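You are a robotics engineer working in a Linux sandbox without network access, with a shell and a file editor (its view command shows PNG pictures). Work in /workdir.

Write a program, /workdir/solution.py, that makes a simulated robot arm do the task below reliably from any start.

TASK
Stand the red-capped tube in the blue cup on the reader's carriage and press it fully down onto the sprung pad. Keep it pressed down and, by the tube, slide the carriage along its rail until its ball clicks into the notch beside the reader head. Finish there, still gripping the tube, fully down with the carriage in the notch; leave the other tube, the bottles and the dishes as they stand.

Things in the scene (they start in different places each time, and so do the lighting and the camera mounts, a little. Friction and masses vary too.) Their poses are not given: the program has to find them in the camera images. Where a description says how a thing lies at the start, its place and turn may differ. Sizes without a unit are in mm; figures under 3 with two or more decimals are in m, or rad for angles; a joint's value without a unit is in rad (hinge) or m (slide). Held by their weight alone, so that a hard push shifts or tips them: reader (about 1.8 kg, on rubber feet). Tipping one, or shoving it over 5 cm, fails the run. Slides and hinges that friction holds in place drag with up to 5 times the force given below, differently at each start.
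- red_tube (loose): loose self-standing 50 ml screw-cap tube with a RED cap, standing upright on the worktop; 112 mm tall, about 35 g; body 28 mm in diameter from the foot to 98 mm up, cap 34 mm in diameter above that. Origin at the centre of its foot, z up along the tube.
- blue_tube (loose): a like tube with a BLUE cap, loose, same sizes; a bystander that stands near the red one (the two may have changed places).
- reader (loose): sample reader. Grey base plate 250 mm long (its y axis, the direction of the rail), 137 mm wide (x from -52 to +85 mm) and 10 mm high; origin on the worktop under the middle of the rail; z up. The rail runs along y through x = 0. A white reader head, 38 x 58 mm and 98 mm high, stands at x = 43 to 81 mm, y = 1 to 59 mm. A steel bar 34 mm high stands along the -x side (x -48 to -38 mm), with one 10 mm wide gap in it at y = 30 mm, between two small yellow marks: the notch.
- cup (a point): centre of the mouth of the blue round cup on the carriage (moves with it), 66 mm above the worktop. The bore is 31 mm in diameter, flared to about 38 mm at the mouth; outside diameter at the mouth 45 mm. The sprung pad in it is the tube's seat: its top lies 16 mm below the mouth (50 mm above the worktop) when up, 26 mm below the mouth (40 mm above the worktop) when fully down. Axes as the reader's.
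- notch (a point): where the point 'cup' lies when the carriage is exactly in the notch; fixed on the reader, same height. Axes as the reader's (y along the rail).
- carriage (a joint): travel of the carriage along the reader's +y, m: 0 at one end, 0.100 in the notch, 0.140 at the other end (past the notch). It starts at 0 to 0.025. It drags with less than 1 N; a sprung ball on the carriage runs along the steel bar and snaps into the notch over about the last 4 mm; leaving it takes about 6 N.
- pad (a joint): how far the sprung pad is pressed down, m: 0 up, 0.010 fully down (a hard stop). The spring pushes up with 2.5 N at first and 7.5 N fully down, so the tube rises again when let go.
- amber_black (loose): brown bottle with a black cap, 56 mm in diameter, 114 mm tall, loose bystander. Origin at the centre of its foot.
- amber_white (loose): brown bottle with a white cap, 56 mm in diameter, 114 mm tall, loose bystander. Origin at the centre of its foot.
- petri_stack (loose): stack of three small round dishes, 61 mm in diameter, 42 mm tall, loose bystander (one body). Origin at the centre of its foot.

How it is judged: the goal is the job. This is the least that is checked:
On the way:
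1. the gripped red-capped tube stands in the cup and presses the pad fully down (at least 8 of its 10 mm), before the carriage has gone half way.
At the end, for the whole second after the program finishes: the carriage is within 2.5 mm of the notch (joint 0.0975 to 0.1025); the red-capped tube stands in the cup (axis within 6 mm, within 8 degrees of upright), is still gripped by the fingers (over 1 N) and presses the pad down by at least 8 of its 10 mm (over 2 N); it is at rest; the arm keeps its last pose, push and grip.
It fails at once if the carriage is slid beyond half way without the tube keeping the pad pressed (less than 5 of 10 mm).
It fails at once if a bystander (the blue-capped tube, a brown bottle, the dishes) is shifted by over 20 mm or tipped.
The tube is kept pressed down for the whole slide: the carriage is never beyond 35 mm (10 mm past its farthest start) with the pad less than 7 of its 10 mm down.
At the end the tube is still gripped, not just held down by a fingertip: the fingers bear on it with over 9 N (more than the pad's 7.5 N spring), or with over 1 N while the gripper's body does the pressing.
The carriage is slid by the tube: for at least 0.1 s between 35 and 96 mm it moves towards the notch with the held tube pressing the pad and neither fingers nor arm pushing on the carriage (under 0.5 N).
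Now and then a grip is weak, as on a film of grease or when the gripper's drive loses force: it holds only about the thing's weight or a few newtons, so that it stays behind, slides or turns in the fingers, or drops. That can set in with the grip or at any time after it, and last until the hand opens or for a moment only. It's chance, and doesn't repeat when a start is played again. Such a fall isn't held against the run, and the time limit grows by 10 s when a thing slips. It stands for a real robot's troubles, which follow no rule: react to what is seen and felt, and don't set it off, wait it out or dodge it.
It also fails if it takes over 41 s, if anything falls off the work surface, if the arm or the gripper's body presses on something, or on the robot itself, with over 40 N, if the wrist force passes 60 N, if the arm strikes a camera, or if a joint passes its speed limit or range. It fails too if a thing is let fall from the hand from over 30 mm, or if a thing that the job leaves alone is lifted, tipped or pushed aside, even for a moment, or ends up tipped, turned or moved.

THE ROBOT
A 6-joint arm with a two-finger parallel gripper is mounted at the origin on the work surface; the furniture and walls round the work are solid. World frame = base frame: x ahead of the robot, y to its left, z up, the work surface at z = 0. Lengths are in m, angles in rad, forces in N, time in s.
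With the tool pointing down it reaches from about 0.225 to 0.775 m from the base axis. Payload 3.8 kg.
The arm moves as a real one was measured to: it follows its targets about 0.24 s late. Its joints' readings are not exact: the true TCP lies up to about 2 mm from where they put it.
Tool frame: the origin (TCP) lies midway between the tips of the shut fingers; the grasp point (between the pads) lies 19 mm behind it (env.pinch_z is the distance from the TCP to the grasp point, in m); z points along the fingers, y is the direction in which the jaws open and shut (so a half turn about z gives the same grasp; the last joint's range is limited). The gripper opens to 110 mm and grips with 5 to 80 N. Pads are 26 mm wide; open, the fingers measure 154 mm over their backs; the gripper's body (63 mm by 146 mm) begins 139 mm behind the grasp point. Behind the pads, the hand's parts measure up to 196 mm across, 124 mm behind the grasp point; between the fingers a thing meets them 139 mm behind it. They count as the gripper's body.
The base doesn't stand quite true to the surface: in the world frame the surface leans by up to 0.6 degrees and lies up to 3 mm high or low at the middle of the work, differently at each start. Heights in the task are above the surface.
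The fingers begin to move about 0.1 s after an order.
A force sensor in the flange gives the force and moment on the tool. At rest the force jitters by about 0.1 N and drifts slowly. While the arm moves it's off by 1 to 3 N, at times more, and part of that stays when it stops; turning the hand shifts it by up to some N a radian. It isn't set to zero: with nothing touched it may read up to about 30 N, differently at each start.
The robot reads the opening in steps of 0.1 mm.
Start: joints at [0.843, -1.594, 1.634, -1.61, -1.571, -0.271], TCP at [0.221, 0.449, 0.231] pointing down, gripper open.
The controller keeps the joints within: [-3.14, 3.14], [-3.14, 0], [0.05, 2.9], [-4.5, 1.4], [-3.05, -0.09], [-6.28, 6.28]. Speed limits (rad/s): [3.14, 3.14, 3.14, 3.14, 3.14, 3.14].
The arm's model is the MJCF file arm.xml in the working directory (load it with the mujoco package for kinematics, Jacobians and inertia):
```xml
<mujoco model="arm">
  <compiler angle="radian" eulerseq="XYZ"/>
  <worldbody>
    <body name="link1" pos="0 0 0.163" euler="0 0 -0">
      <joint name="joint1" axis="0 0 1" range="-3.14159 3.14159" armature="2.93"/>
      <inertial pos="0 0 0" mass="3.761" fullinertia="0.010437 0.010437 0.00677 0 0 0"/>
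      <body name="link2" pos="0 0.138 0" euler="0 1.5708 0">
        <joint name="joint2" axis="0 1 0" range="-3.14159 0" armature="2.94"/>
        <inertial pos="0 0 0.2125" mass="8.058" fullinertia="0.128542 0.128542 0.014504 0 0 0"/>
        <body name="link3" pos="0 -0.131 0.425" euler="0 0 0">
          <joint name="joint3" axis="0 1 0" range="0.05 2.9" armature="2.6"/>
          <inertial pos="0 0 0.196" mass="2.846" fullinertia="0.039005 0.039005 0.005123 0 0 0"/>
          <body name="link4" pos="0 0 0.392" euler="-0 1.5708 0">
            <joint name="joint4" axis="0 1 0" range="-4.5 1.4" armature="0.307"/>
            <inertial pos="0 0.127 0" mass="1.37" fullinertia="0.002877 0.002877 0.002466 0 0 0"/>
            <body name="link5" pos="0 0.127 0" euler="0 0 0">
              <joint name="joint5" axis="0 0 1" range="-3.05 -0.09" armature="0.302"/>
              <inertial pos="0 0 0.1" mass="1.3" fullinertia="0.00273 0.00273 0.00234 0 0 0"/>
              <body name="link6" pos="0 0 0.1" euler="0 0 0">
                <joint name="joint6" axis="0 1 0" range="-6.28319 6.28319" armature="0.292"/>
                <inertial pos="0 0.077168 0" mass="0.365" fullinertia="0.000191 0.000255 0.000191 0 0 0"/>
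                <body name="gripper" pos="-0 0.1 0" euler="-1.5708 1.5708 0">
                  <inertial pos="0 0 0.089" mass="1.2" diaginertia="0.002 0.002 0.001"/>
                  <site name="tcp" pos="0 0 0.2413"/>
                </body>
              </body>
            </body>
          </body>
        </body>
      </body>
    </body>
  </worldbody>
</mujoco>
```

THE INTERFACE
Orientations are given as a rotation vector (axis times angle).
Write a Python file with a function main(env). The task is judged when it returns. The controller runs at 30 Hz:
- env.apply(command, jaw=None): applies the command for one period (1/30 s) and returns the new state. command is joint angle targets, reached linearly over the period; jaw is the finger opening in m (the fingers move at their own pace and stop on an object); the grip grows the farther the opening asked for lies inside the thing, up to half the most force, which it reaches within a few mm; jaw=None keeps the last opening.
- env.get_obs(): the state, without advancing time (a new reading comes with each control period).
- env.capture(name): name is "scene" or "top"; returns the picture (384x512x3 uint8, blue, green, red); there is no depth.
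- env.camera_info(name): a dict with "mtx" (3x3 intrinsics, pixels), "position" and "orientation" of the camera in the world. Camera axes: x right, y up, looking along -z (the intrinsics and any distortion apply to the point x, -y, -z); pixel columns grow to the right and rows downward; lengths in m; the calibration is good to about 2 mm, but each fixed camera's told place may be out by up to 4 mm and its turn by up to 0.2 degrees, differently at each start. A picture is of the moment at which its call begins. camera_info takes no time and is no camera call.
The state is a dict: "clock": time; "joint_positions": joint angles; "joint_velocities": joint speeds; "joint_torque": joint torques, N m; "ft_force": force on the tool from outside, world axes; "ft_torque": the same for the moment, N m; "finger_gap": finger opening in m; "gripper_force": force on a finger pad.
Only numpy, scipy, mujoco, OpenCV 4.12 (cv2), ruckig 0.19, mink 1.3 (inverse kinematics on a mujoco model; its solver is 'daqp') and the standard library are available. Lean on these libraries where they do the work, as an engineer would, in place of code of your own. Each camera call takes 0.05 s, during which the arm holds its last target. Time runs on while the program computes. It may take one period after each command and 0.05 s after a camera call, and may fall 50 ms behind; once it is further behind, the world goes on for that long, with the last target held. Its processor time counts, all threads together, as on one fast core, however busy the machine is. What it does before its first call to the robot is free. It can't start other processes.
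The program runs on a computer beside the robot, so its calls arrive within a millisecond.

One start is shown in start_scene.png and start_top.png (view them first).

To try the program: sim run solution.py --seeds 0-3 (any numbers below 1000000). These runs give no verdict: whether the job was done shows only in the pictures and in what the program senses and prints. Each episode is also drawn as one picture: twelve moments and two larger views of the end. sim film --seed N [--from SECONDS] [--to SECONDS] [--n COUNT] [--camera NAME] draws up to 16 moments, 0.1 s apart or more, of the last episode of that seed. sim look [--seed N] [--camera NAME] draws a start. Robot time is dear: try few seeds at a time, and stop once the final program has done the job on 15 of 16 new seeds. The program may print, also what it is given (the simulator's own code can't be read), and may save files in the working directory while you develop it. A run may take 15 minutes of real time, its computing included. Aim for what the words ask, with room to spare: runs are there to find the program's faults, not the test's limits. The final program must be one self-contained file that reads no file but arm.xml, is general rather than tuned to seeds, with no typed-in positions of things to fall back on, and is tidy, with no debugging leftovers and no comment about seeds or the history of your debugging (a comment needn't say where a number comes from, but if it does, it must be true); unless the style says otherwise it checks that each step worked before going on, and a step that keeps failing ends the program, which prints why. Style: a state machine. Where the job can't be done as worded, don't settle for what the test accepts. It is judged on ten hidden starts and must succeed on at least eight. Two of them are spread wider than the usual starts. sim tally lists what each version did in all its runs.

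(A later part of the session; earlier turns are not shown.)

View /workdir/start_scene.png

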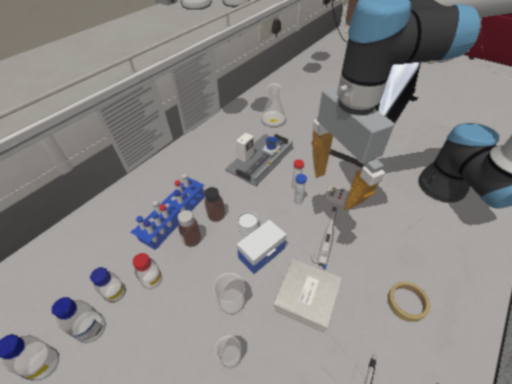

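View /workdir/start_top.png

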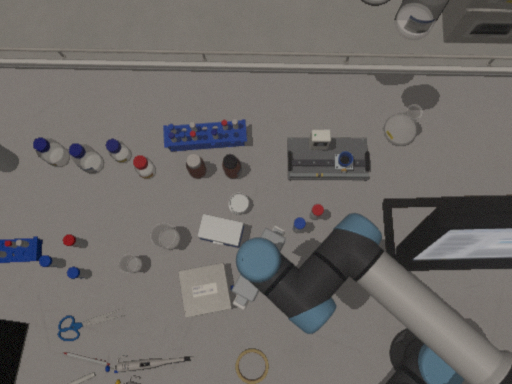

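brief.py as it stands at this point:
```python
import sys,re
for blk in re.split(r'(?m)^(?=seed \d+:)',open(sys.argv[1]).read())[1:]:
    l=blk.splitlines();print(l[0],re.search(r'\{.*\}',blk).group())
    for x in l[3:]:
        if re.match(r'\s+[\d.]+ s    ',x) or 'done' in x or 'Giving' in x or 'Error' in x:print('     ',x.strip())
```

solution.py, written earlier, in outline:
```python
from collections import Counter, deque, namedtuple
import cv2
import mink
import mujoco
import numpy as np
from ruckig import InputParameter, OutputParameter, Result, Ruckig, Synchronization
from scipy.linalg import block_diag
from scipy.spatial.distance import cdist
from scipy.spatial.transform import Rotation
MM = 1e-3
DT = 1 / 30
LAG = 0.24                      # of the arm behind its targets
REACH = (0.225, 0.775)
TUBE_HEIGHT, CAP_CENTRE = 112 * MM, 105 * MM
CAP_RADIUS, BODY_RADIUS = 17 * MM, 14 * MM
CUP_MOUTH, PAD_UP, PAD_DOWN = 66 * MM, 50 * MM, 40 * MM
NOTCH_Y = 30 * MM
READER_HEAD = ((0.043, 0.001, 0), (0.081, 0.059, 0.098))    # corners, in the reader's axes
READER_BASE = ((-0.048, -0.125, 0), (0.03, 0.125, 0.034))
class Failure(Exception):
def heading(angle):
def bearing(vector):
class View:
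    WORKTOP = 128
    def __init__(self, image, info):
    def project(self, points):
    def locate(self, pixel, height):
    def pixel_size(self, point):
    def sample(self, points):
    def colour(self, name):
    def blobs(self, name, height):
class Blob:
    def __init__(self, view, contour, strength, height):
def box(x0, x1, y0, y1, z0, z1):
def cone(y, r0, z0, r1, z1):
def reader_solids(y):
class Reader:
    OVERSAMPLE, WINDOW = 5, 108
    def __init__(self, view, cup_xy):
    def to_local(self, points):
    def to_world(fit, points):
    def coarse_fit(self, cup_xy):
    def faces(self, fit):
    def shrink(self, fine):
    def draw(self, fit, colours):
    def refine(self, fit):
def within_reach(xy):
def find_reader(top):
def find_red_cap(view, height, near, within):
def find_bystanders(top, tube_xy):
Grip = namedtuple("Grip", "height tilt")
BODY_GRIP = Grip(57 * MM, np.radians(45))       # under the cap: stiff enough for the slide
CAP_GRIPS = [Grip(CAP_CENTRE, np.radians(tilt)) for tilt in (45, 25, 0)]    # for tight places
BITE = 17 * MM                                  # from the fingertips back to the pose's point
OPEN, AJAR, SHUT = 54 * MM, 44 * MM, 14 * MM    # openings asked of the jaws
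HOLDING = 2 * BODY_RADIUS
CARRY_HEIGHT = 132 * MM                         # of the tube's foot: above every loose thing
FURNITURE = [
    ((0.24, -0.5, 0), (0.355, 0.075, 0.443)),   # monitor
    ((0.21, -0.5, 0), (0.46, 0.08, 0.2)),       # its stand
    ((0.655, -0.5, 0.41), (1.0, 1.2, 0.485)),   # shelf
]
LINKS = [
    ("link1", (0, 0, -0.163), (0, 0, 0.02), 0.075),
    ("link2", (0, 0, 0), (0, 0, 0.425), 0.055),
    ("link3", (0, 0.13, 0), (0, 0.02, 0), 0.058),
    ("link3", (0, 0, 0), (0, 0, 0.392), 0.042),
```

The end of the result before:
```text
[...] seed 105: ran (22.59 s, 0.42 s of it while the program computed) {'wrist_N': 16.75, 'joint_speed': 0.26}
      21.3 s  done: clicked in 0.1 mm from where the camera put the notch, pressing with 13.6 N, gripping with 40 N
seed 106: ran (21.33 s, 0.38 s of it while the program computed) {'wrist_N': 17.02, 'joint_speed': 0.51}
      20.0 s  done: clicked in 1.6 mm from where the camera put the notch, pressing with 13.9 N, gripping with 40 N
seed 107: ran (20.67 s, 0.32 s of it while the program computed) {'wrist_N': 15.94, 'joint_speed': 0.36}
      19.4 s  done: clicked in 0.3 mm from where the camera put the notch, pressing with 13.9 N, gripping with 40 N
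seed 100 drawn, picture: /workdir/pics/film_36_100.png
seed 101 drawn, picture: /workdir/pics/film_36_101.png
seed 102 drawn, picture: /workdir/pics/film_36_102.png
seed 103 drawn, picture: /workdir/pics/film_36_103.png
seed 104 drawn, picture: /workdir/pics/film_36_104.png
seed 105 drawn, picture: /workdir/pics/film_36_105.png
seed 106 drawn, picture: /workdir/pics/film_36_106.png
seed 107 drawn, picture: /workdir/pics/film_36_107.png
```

```bash
cd /workdir; cat > t14.py <<'E'
import pickle,glob
from solution import *
m=mujoco.MjModel.from_xml_path('arm.xml');d=mujoco.MjData(m)
L,I=pickle.load(open('data/r_22836983154.pkl','rb'));v=View(I[0][1],I[0][2]);r=find_reader(v);W=Workcell(m,L[0][0],r,[]);W.AMPLE=1
for c,j,o in L:
    if 14.9<o['clock']<15.5:
        d.qpos[:]=o['joint_positions'];mujoco.mj_kinematics(m,d)
        P=np.vstack([f.xpos+p@f.xmat.reshape(3,3).T for f,p in [(d.body(n),p) for n,p in W.links]+[(d.site('tcp'),W.hands[OPEN])]])
        print(round(o['clock'],2),'furniture',round(min((box_distance(P,*c)-W.radii).min() for c in FURNITURE)*1e3),'self',round(W.own_clearance(P)*1e3),o['joint_velocities'].round(2),o['joint_torque'][:3].round(1))
E
python t14.py; sim run solution.py --seeds 108-115 > o2.txt; python brief.py o2.txt; python - <<'E'
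import cv2,numpy as np,glob
ims=[]
for s in range(100,116):
    im=cv2.imread(sorted(glob.glob(f'pics/film_*_{s}.png'))[-1]);c=cv2.resize(im[675+70:675+310,600+190:600+430],None,fx=2,fy=2,interpolation=cv2.INTER_CUBIC);cv2.putText(c,str(s),(5,22),0,.8,(0,255,255),2);ims.append(c)
cv2.imwrite('z.png',np.vstack([np.hstack(ims[i:i+4]) for i in range(0,16,4)]))
E
```

View /workdir/z.png

```text
14.91 furniture 45 self 15 [-0.  0.  0. -0. -0. -0.] [ -0.1 -10.8 -11.1]
14.94 furniture 45 self 15 [-0. -0. -0.  0. -0. -0.] [ -0.1 -10.8 -11.2]
14.97 furniture 45 self 15 [ 0.   -0.01 -0.    0.01  0.    0.  ] [ -0.  -11.6 -11.2]
15.01 furniture 45 self 15 [-0.   -0.03 -0.    0.03  0.   -0.  ] [  0.1 -13.2 -11.5]
15.04 furniture 45 self 15 [-0.   -0.07 -0.01  0.09  0.   -0.  ] [  0.4 -15.8 -11.9]
15.07 furniture 45 self 15 [ 0.   -0.16 -0.03  0.19  0.   -0.  ] [  0.6 -18.8 -12.5]
15.11 furniture 45 self 16 [-0.   -0.28 -0.05  0.34 -0.   -0.  ] [  0.9 -21.4 -13.3]
15.14 furniture 46 self 16 [-0.   -0.43 -0.08  0.52  0.   -0.  ] [  1.1 -23.3 -14.3]
15.18 furniture 46 self 17 [-0.   -0.6  -0.12  0.73  0.    0.  ] [  1.2 -24.1 -15.4]
15.21 furniture 47 self 18 [ 0.   -0.78 -0.17  0.95  0.    0.  ] [  1.2 -23.5 -16.7]
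15.24 furniture 48 self 20 [-0.   -0.94 -0.22  1.17 -0.    0.  ] [  1.  -21.3 -17.9]
15.28 furniture 50 self 23 [ 0.   -1.07 -0.29  1.36  0.    0.  ] [  0.7 -17.8 -18.9]
15.31 furniture 53 self 27 [ 0.   -1.17 -0.35  1.51  0.    0.  ] [  0.4 -13.4 -19.5]
15.34 furniture 56 self 31 [ 0.   -1.21 -0.4   1.6   0.   -0.  ] [  0.   -8.7 -19.8]
15.38 furniture 61 self 36 [ 0.   -1.21 -0.45  1.64 -0.   -0.  ] [ -0.3  -4.1 -19.6]
15.41 furniture 66 self 41 [ 0.   -1.17 -0.47  1.62 -0.    0.  ] [ -0.5   0.  -19. ]
15.44 furniture 69 self 47 [ 0.   -1.09 -0.48  1.55 -0.   -0.  ] [ -0.7   3.3 -18.3]
15.47 furniture 69 self 52 [ 0.   -0.99 -0.47  1.44 -0.   -0.  ] [ -0.8   5.7 -17.7]
seed 108: ran (22.79 s, 0.24 s of it while the program computed) {'wrist_N': 16.88, 'joint_speed': 0.51}
      12.0 s    the tube stopped before the spring was pressed
      21.5 s  done: clicked in 0.8 mm from where the camera put the notch, pressing with 14.0 N, gripping with 40 N
seed 109: ran (21.06 s, 0.28 s of it while the program computed) {'wrist_N': 16.7, 'joint_speed': 0.29}
      5.4 s    the grip is weak
      19.8 s  done: clicked in 0.7 mm from where the camera put the notch, pressing with 13.7 N, gripping with 40 N
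seed 110: ran (25.18 s, 0.45 s of it while the program computed) {'wrist_N': 16.68, 'joint_speed': 0.48}
      5.8 s    the grip is weak
      23.9 s  done: clicked in 2.7 mm from where the camera put the notch, pressing with 14.1 N, gripping with 40 N
seed 111: ran (20.77 s, 0.36 s of it while the program computed) {'wrist_N': 16.21, 'joint_speed': 0.32}
      19.5 s  done: clicked in 1.0 mm from where the camera put the notch, pressing with 14.1 N, gripping with 40 N
seed 112: ran (21.15 s, 0.3 s of it while the program computed) {'wrist_N': 16.78, 'joint_speed': 0.4}
      19.9 s  done: clicked in 0.0 mm from where the camera put the notch, pressing with 13.4 N, gripping with 40 N
seed 113: ran (23.47 s, 0.35 s of it while the program computed) {'wrist_N': 19.85, 'joint_speed': 0.65}
      22.2 s  done: clicked in 0.3 mm from where the camera put the notch, pressing with 13.9 N, gripping with 40 N
seed 114: ran (26.53 s, 0.25 s of it while the program computed) {'wrist_N': 32.15, 'joint_speed': 0.45}
      6.5 s    the grip has weakened
      25.2 s  done: clicked in 0.3 mm from where the camera put the notch, pressing with 13.6 N, gripping with 40 N
seed 115: ran (21.62 s, 0.31 s of it while the program computed) {'wrist_N': 17.1, 'joint_speed': 0.42}
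      20.3 s  done: clicked in 0.2 mm from where the camera put the notch, pressing with 14.3 N, gripping with 40 N
```

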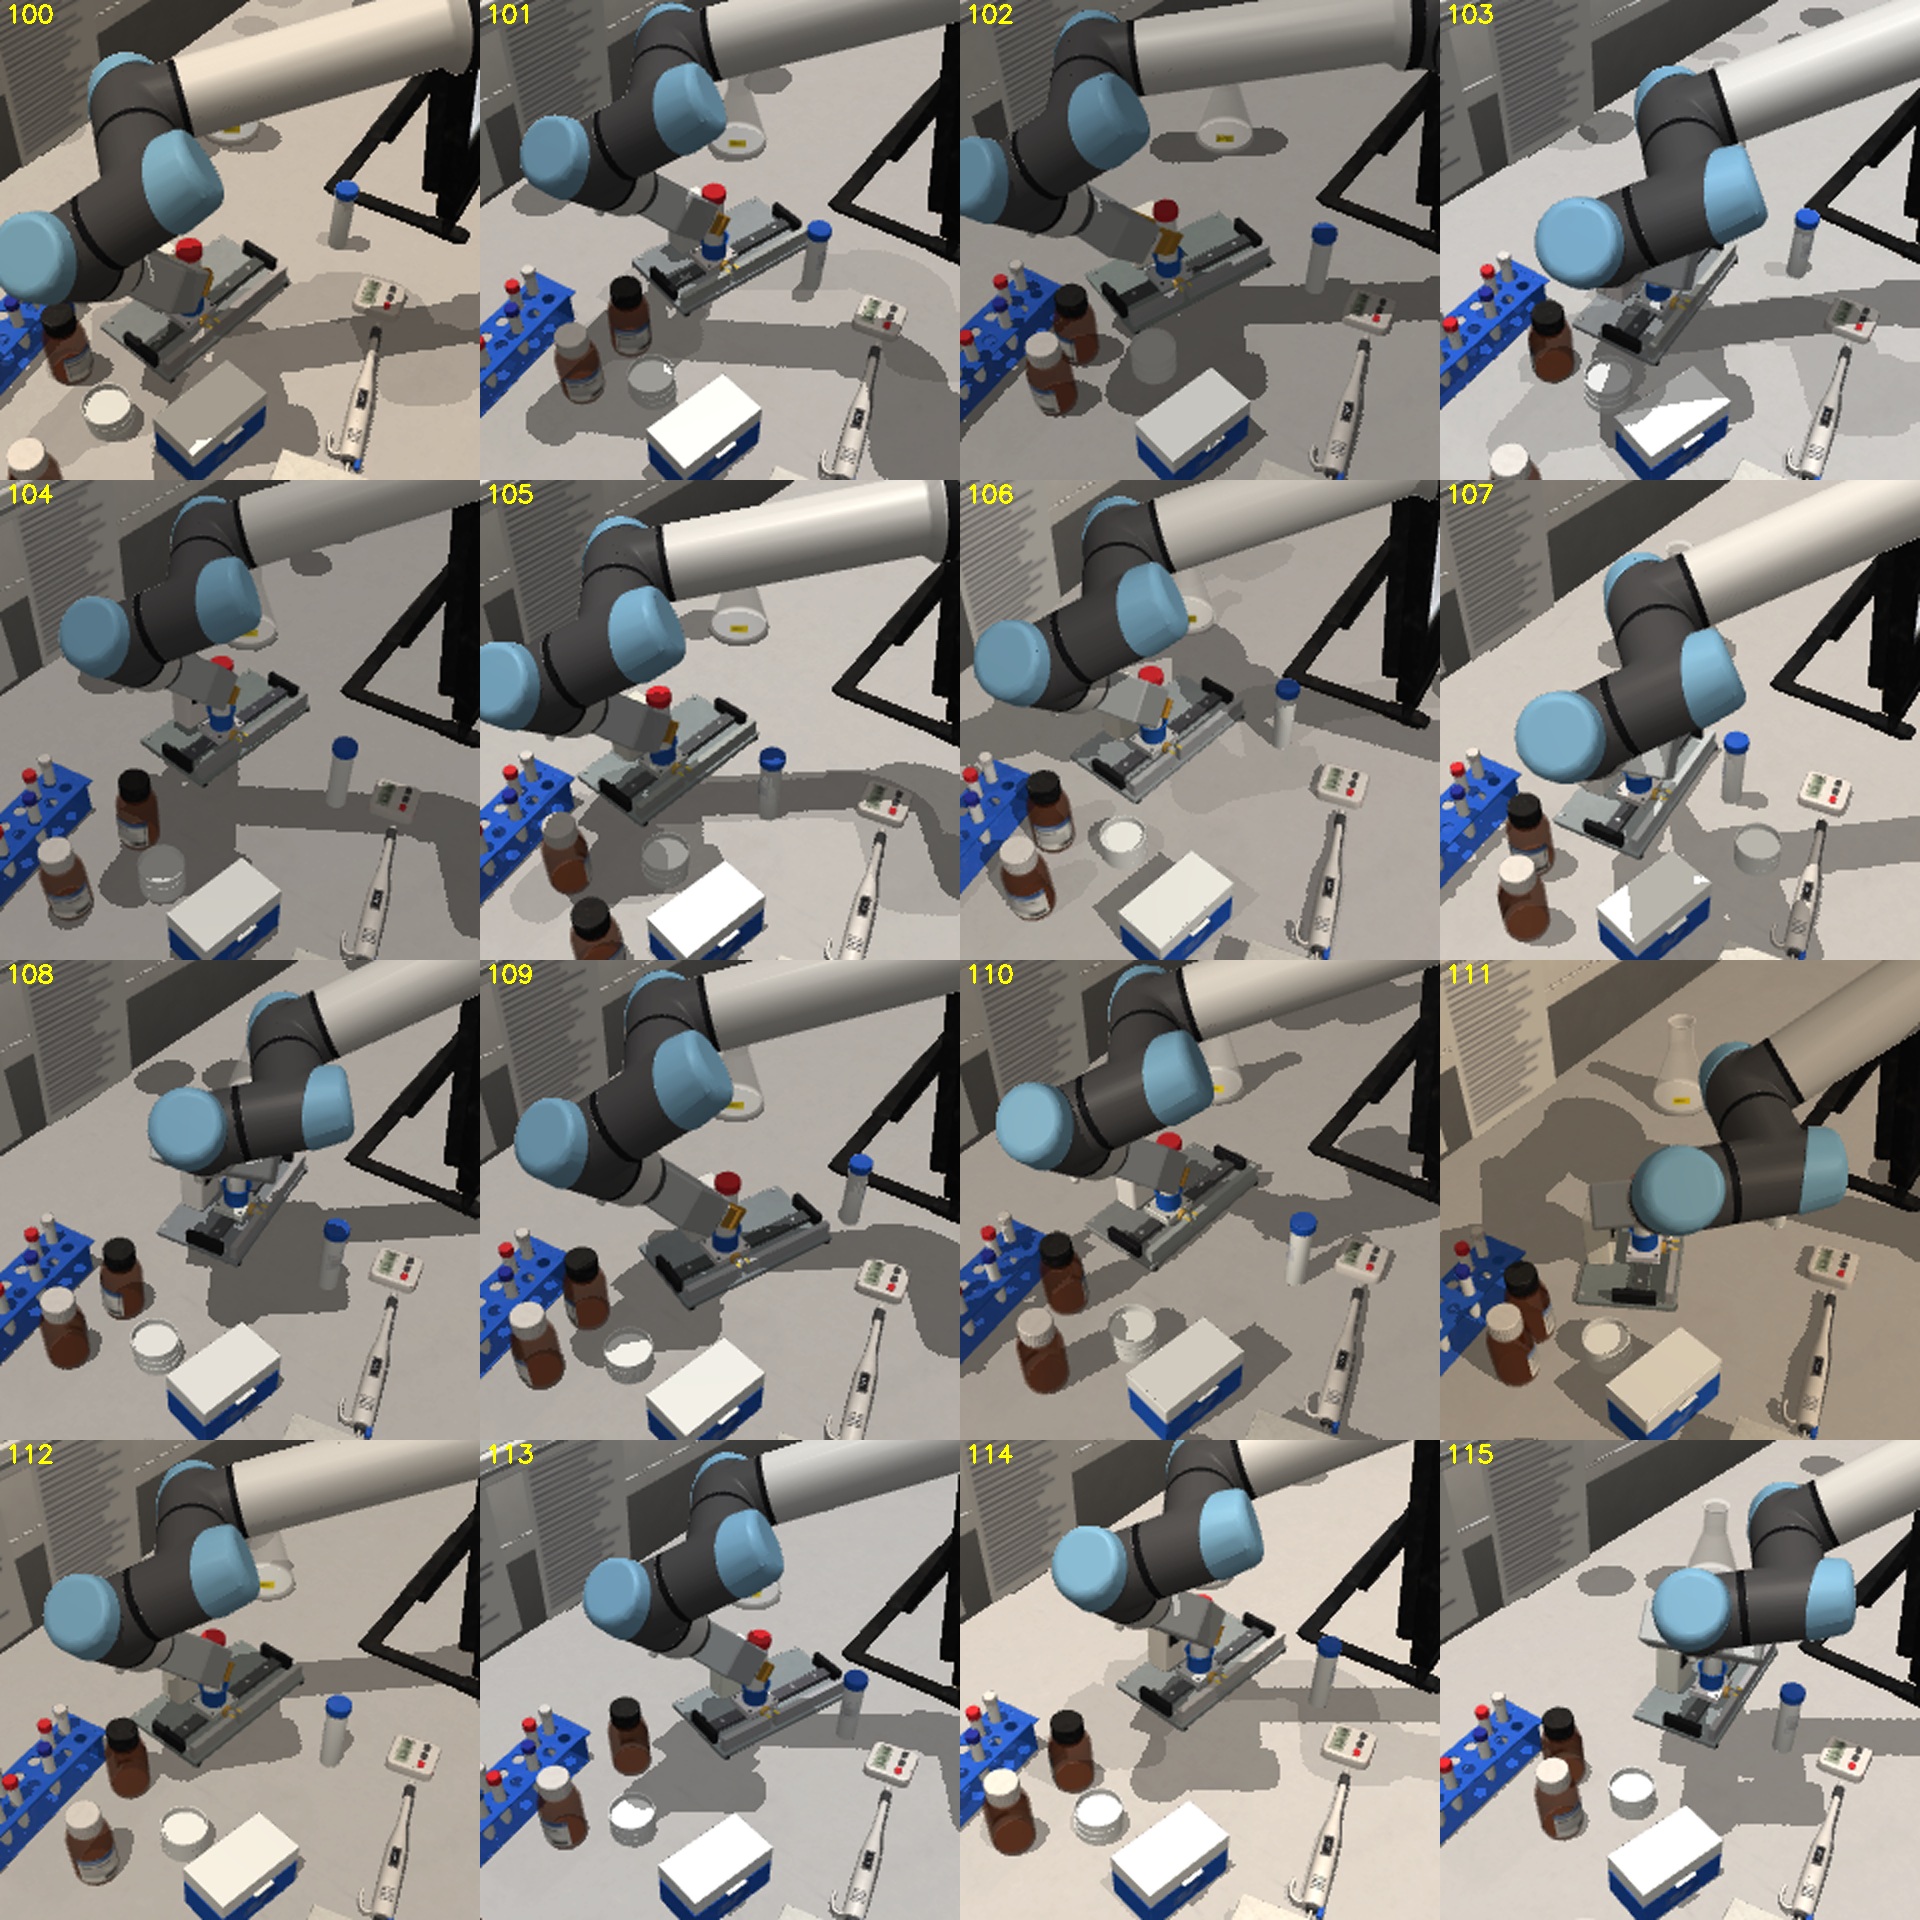

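```bash
cd /workdir; grep -A18 "seed 114:" o2.txt | tail -16; grep -A15 "seed 108:" o2.txt | tail -9; p=$(sim film --seed 114 --from 5.6 --to 11.1 --n 12 | awk '{print $2}'); cp $p z2.png; python - <<'E'
import cv2,numpy as np,subprocess,re
T=dict((int(a),float(b)) for a,b in re.findall(r'seed (\d+): ran \(([\d.]+) s',open('o1.txt').read()+open('o2.txt').read()))
out=[]
for s,t in sorted(T.items()):
    p=subprocess.run(f'sim film --seed {s} --from 0 --to {t-.05} --n 2'.split(),capture_output=True,text=True).stdout.split()[-1];im=cv2.imread(p);h=im.shape[0];w=h*4//3
    a,b=[cv2.cvtColor(im[:,i*w:(i+1)*w],6) for i in(0,1)];c=np.dstack([a,a,b])[int(h*.25):int(h*.7),int(w*.32):int(w*.7)]
    c=cv2.resize(c,(480,426),interpolation=cv2.INTER_CUBIC);cv2.putText(c,str(s),(5,22),0,.8,(0,255,255),2);out.append(c)
print(im.shape);cv2.imwrite('z.png',np.vstack([np.hstack(out[i:i+4]) for i in range(0,16,4)]))
E
sim tally solution.py; python -m pyflakes solution.py 2>/dev/null; awk 'length>100' solution.py; grep -n -i "dbg\|seed" solution.py
```

View /workdir/z.png

View /workdir/z2.png

```text
      0.0 s  look
      0.9 s  reach
      4.1 s  grasp
      5.2 s  lift
      6.5 s    the grip has weakened
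      6.5 s  set_down
     10.4 s  grasp
     11.2 s  lift
     12.4 s  measure
     13.8 s  carry_over
     14.7 s  insert
     18.1 s  press
     20.1 s  slide
     22.3 s  click
     24.7 s  hold
     25.2 s  done: clicked in 0.3 mm from where the camera put the notch, pressing with 13.6 N, gripping with 40 N
      6.7 s  measure
      7.8 s  carry_over
      8.6 s  insert
     11.9 s  press
     12.0 s    the tube stopped before the spring was pressed
     12.0 s  regrip
     14.1 s  press
     16.3 s  slide
     18.7 s  click
(450, 1200, 3)
version 1, probe.py: 2 runs, on seeds 0-1; peak wrist force 0 N, highest fall 0 mm, largest shift of a thing to be left alone 0 mm
version 2, probe.py: 1 runs, on seeds 2; peak wrist force 3 N, highest fall 0 mm, largest shift of a thing to be left alone 0 mm
version 3, try.py: 1 runs, on seeds 2; peak wrist force 2 N, highest fall 0 mm, largest shift of a thing to be left alone 0 mm
version 4, try.py: 1 runs, on seeds 2; peak wrist force 15 N, highest fall 0 mm, largest shift of a thing to be left alone 0 mm
version 5, try.py: 4 runs, on seeds 0-1,3,11; peak wrist force 20 N, highest fall 0 mm, largest shift of a thing to be left alone 0 mm
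version 6, try_rim.py: 4 runs, on seeds 4-5,13,22; peak wrist force 18 N, highest fall 0 mm, largest shift of a thing to be left alone 0 mm
version 7, try_rim.py: 3 runs, on seeds 13,22,25; peak wrist force 19 N, highest fall 0 mm, largest shift of a thing to be left alone 0 mm
version 8, try.py: 8 runs, on seeds 6-10,12,20,68; peak wrist force 22 N, highest fall 0 mm, largest shift of a thing to be left alone 0 mm
version 9, try_a.py: 1 runs, on seeds 14; peak wrist force 18 N, highest fall 0 mm, largest shift of a thing to be left alone 0 mm
version 10, try_b.py: 1 runs, on seeds 16; peak wrist force 18 N, highest fall 0 mm, largest shift of a thing to be left alone 0 mm
version 11, try_c.py: 2 runs, on seeds 6,9; peak wrist force 2 N, highest fall 0 mm, largest shift of a thing to be left alone 0 mm
version 12, solution.py as it stands: 16 runs, on seeds 100-115; peak wrist force 32 N, highest fall 1 mm, largest shift of a thing to be left alone 0 mm
```

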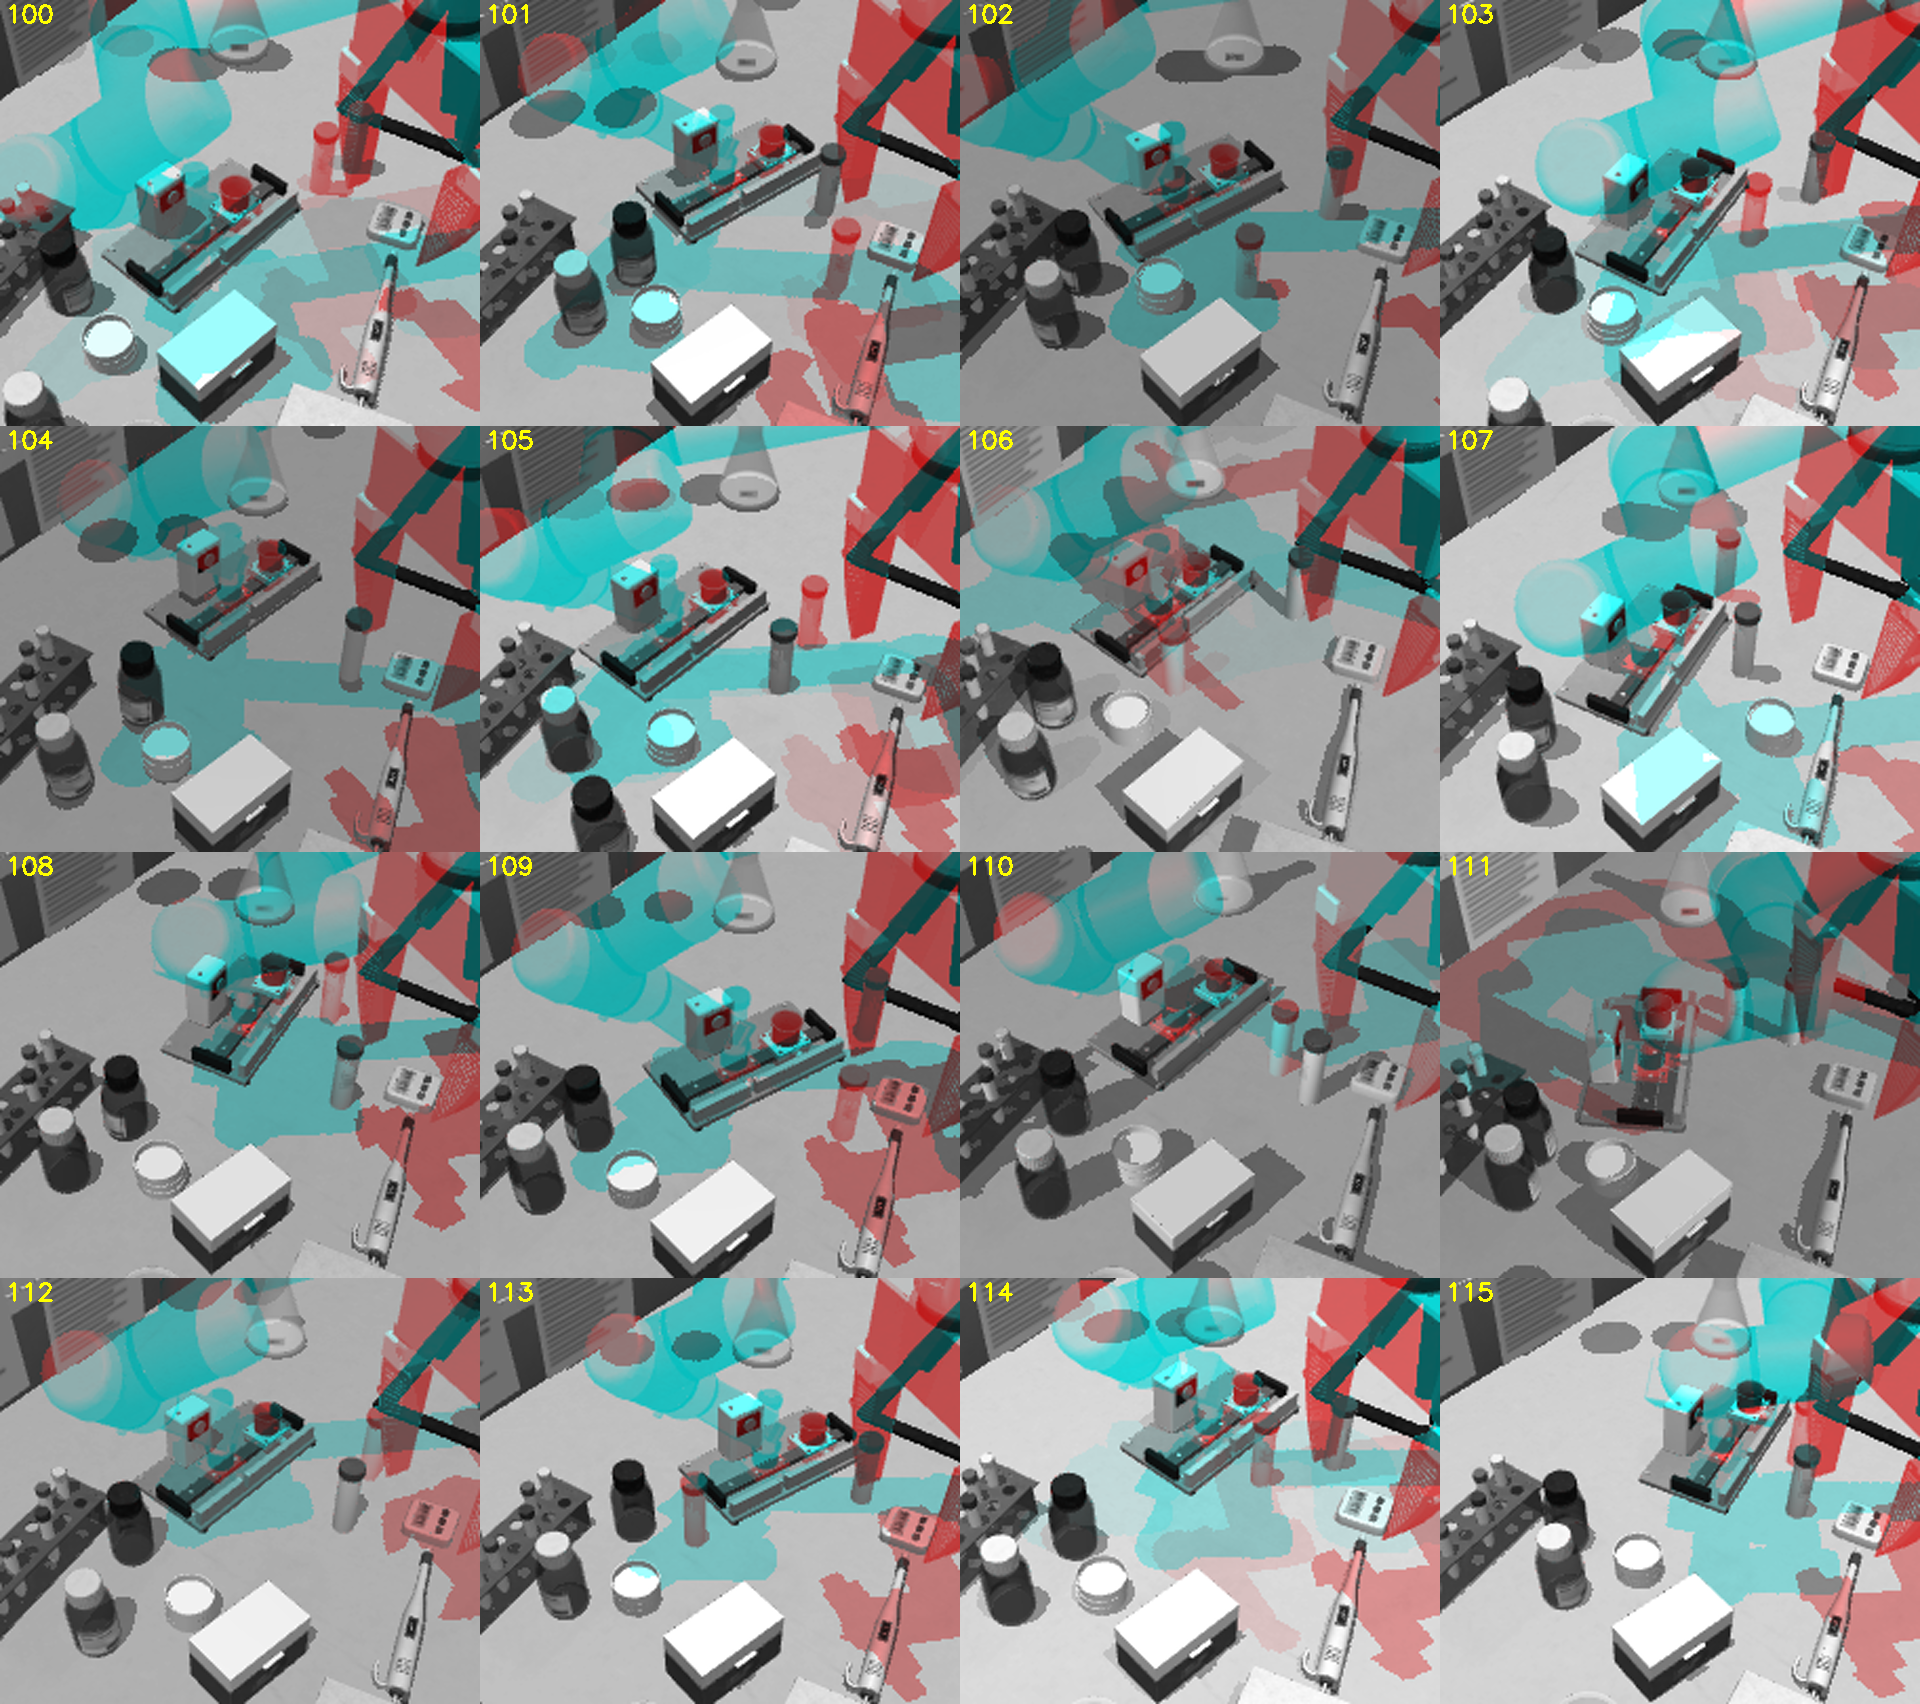

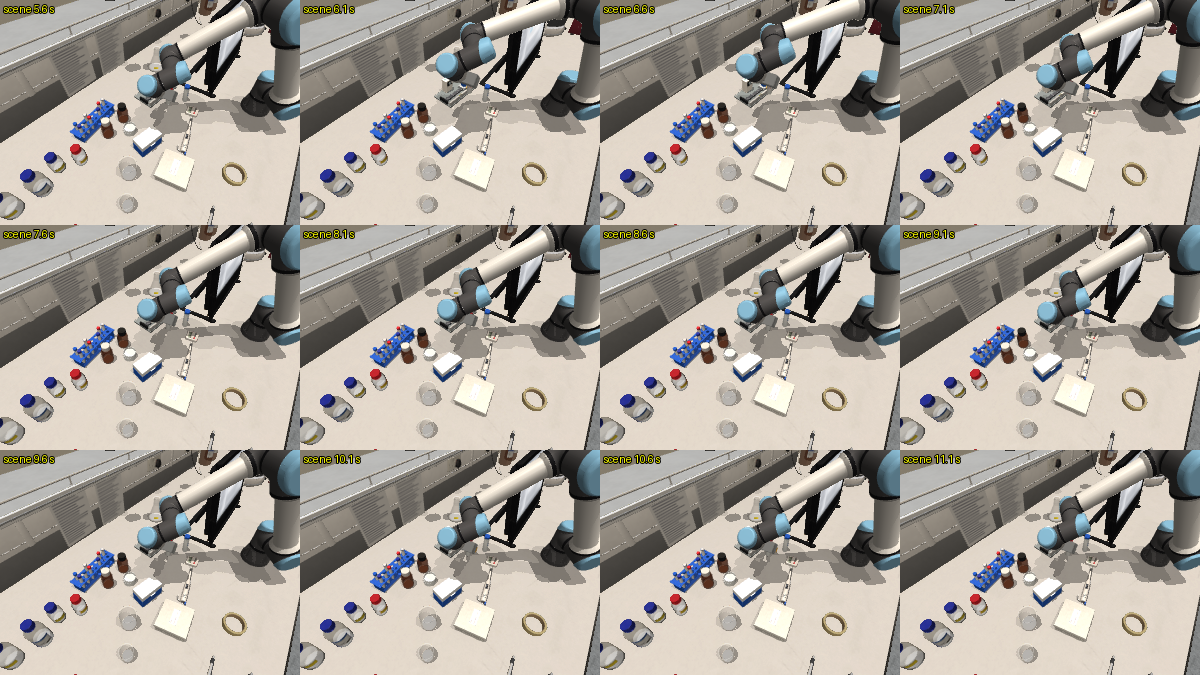

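```bash
cd /workdir; mkdir -p /tmp/scratch; for f in *; do case $f in solution.py|arm.xml|start_*.png|pics) ;; *) mv $f /tmp/scratch/;; esac; done; ls; sim tally solution.py | tail -1
```

```text
arm.xml
pics
solution.py
start_scene.png
start_top.png
version 12, solution.py as it stands: 16 runs, on seeds 100-115; peak wrist force 32 N, highest fall 1 mm, largest shift of a thing to be left alone 0 mm
```

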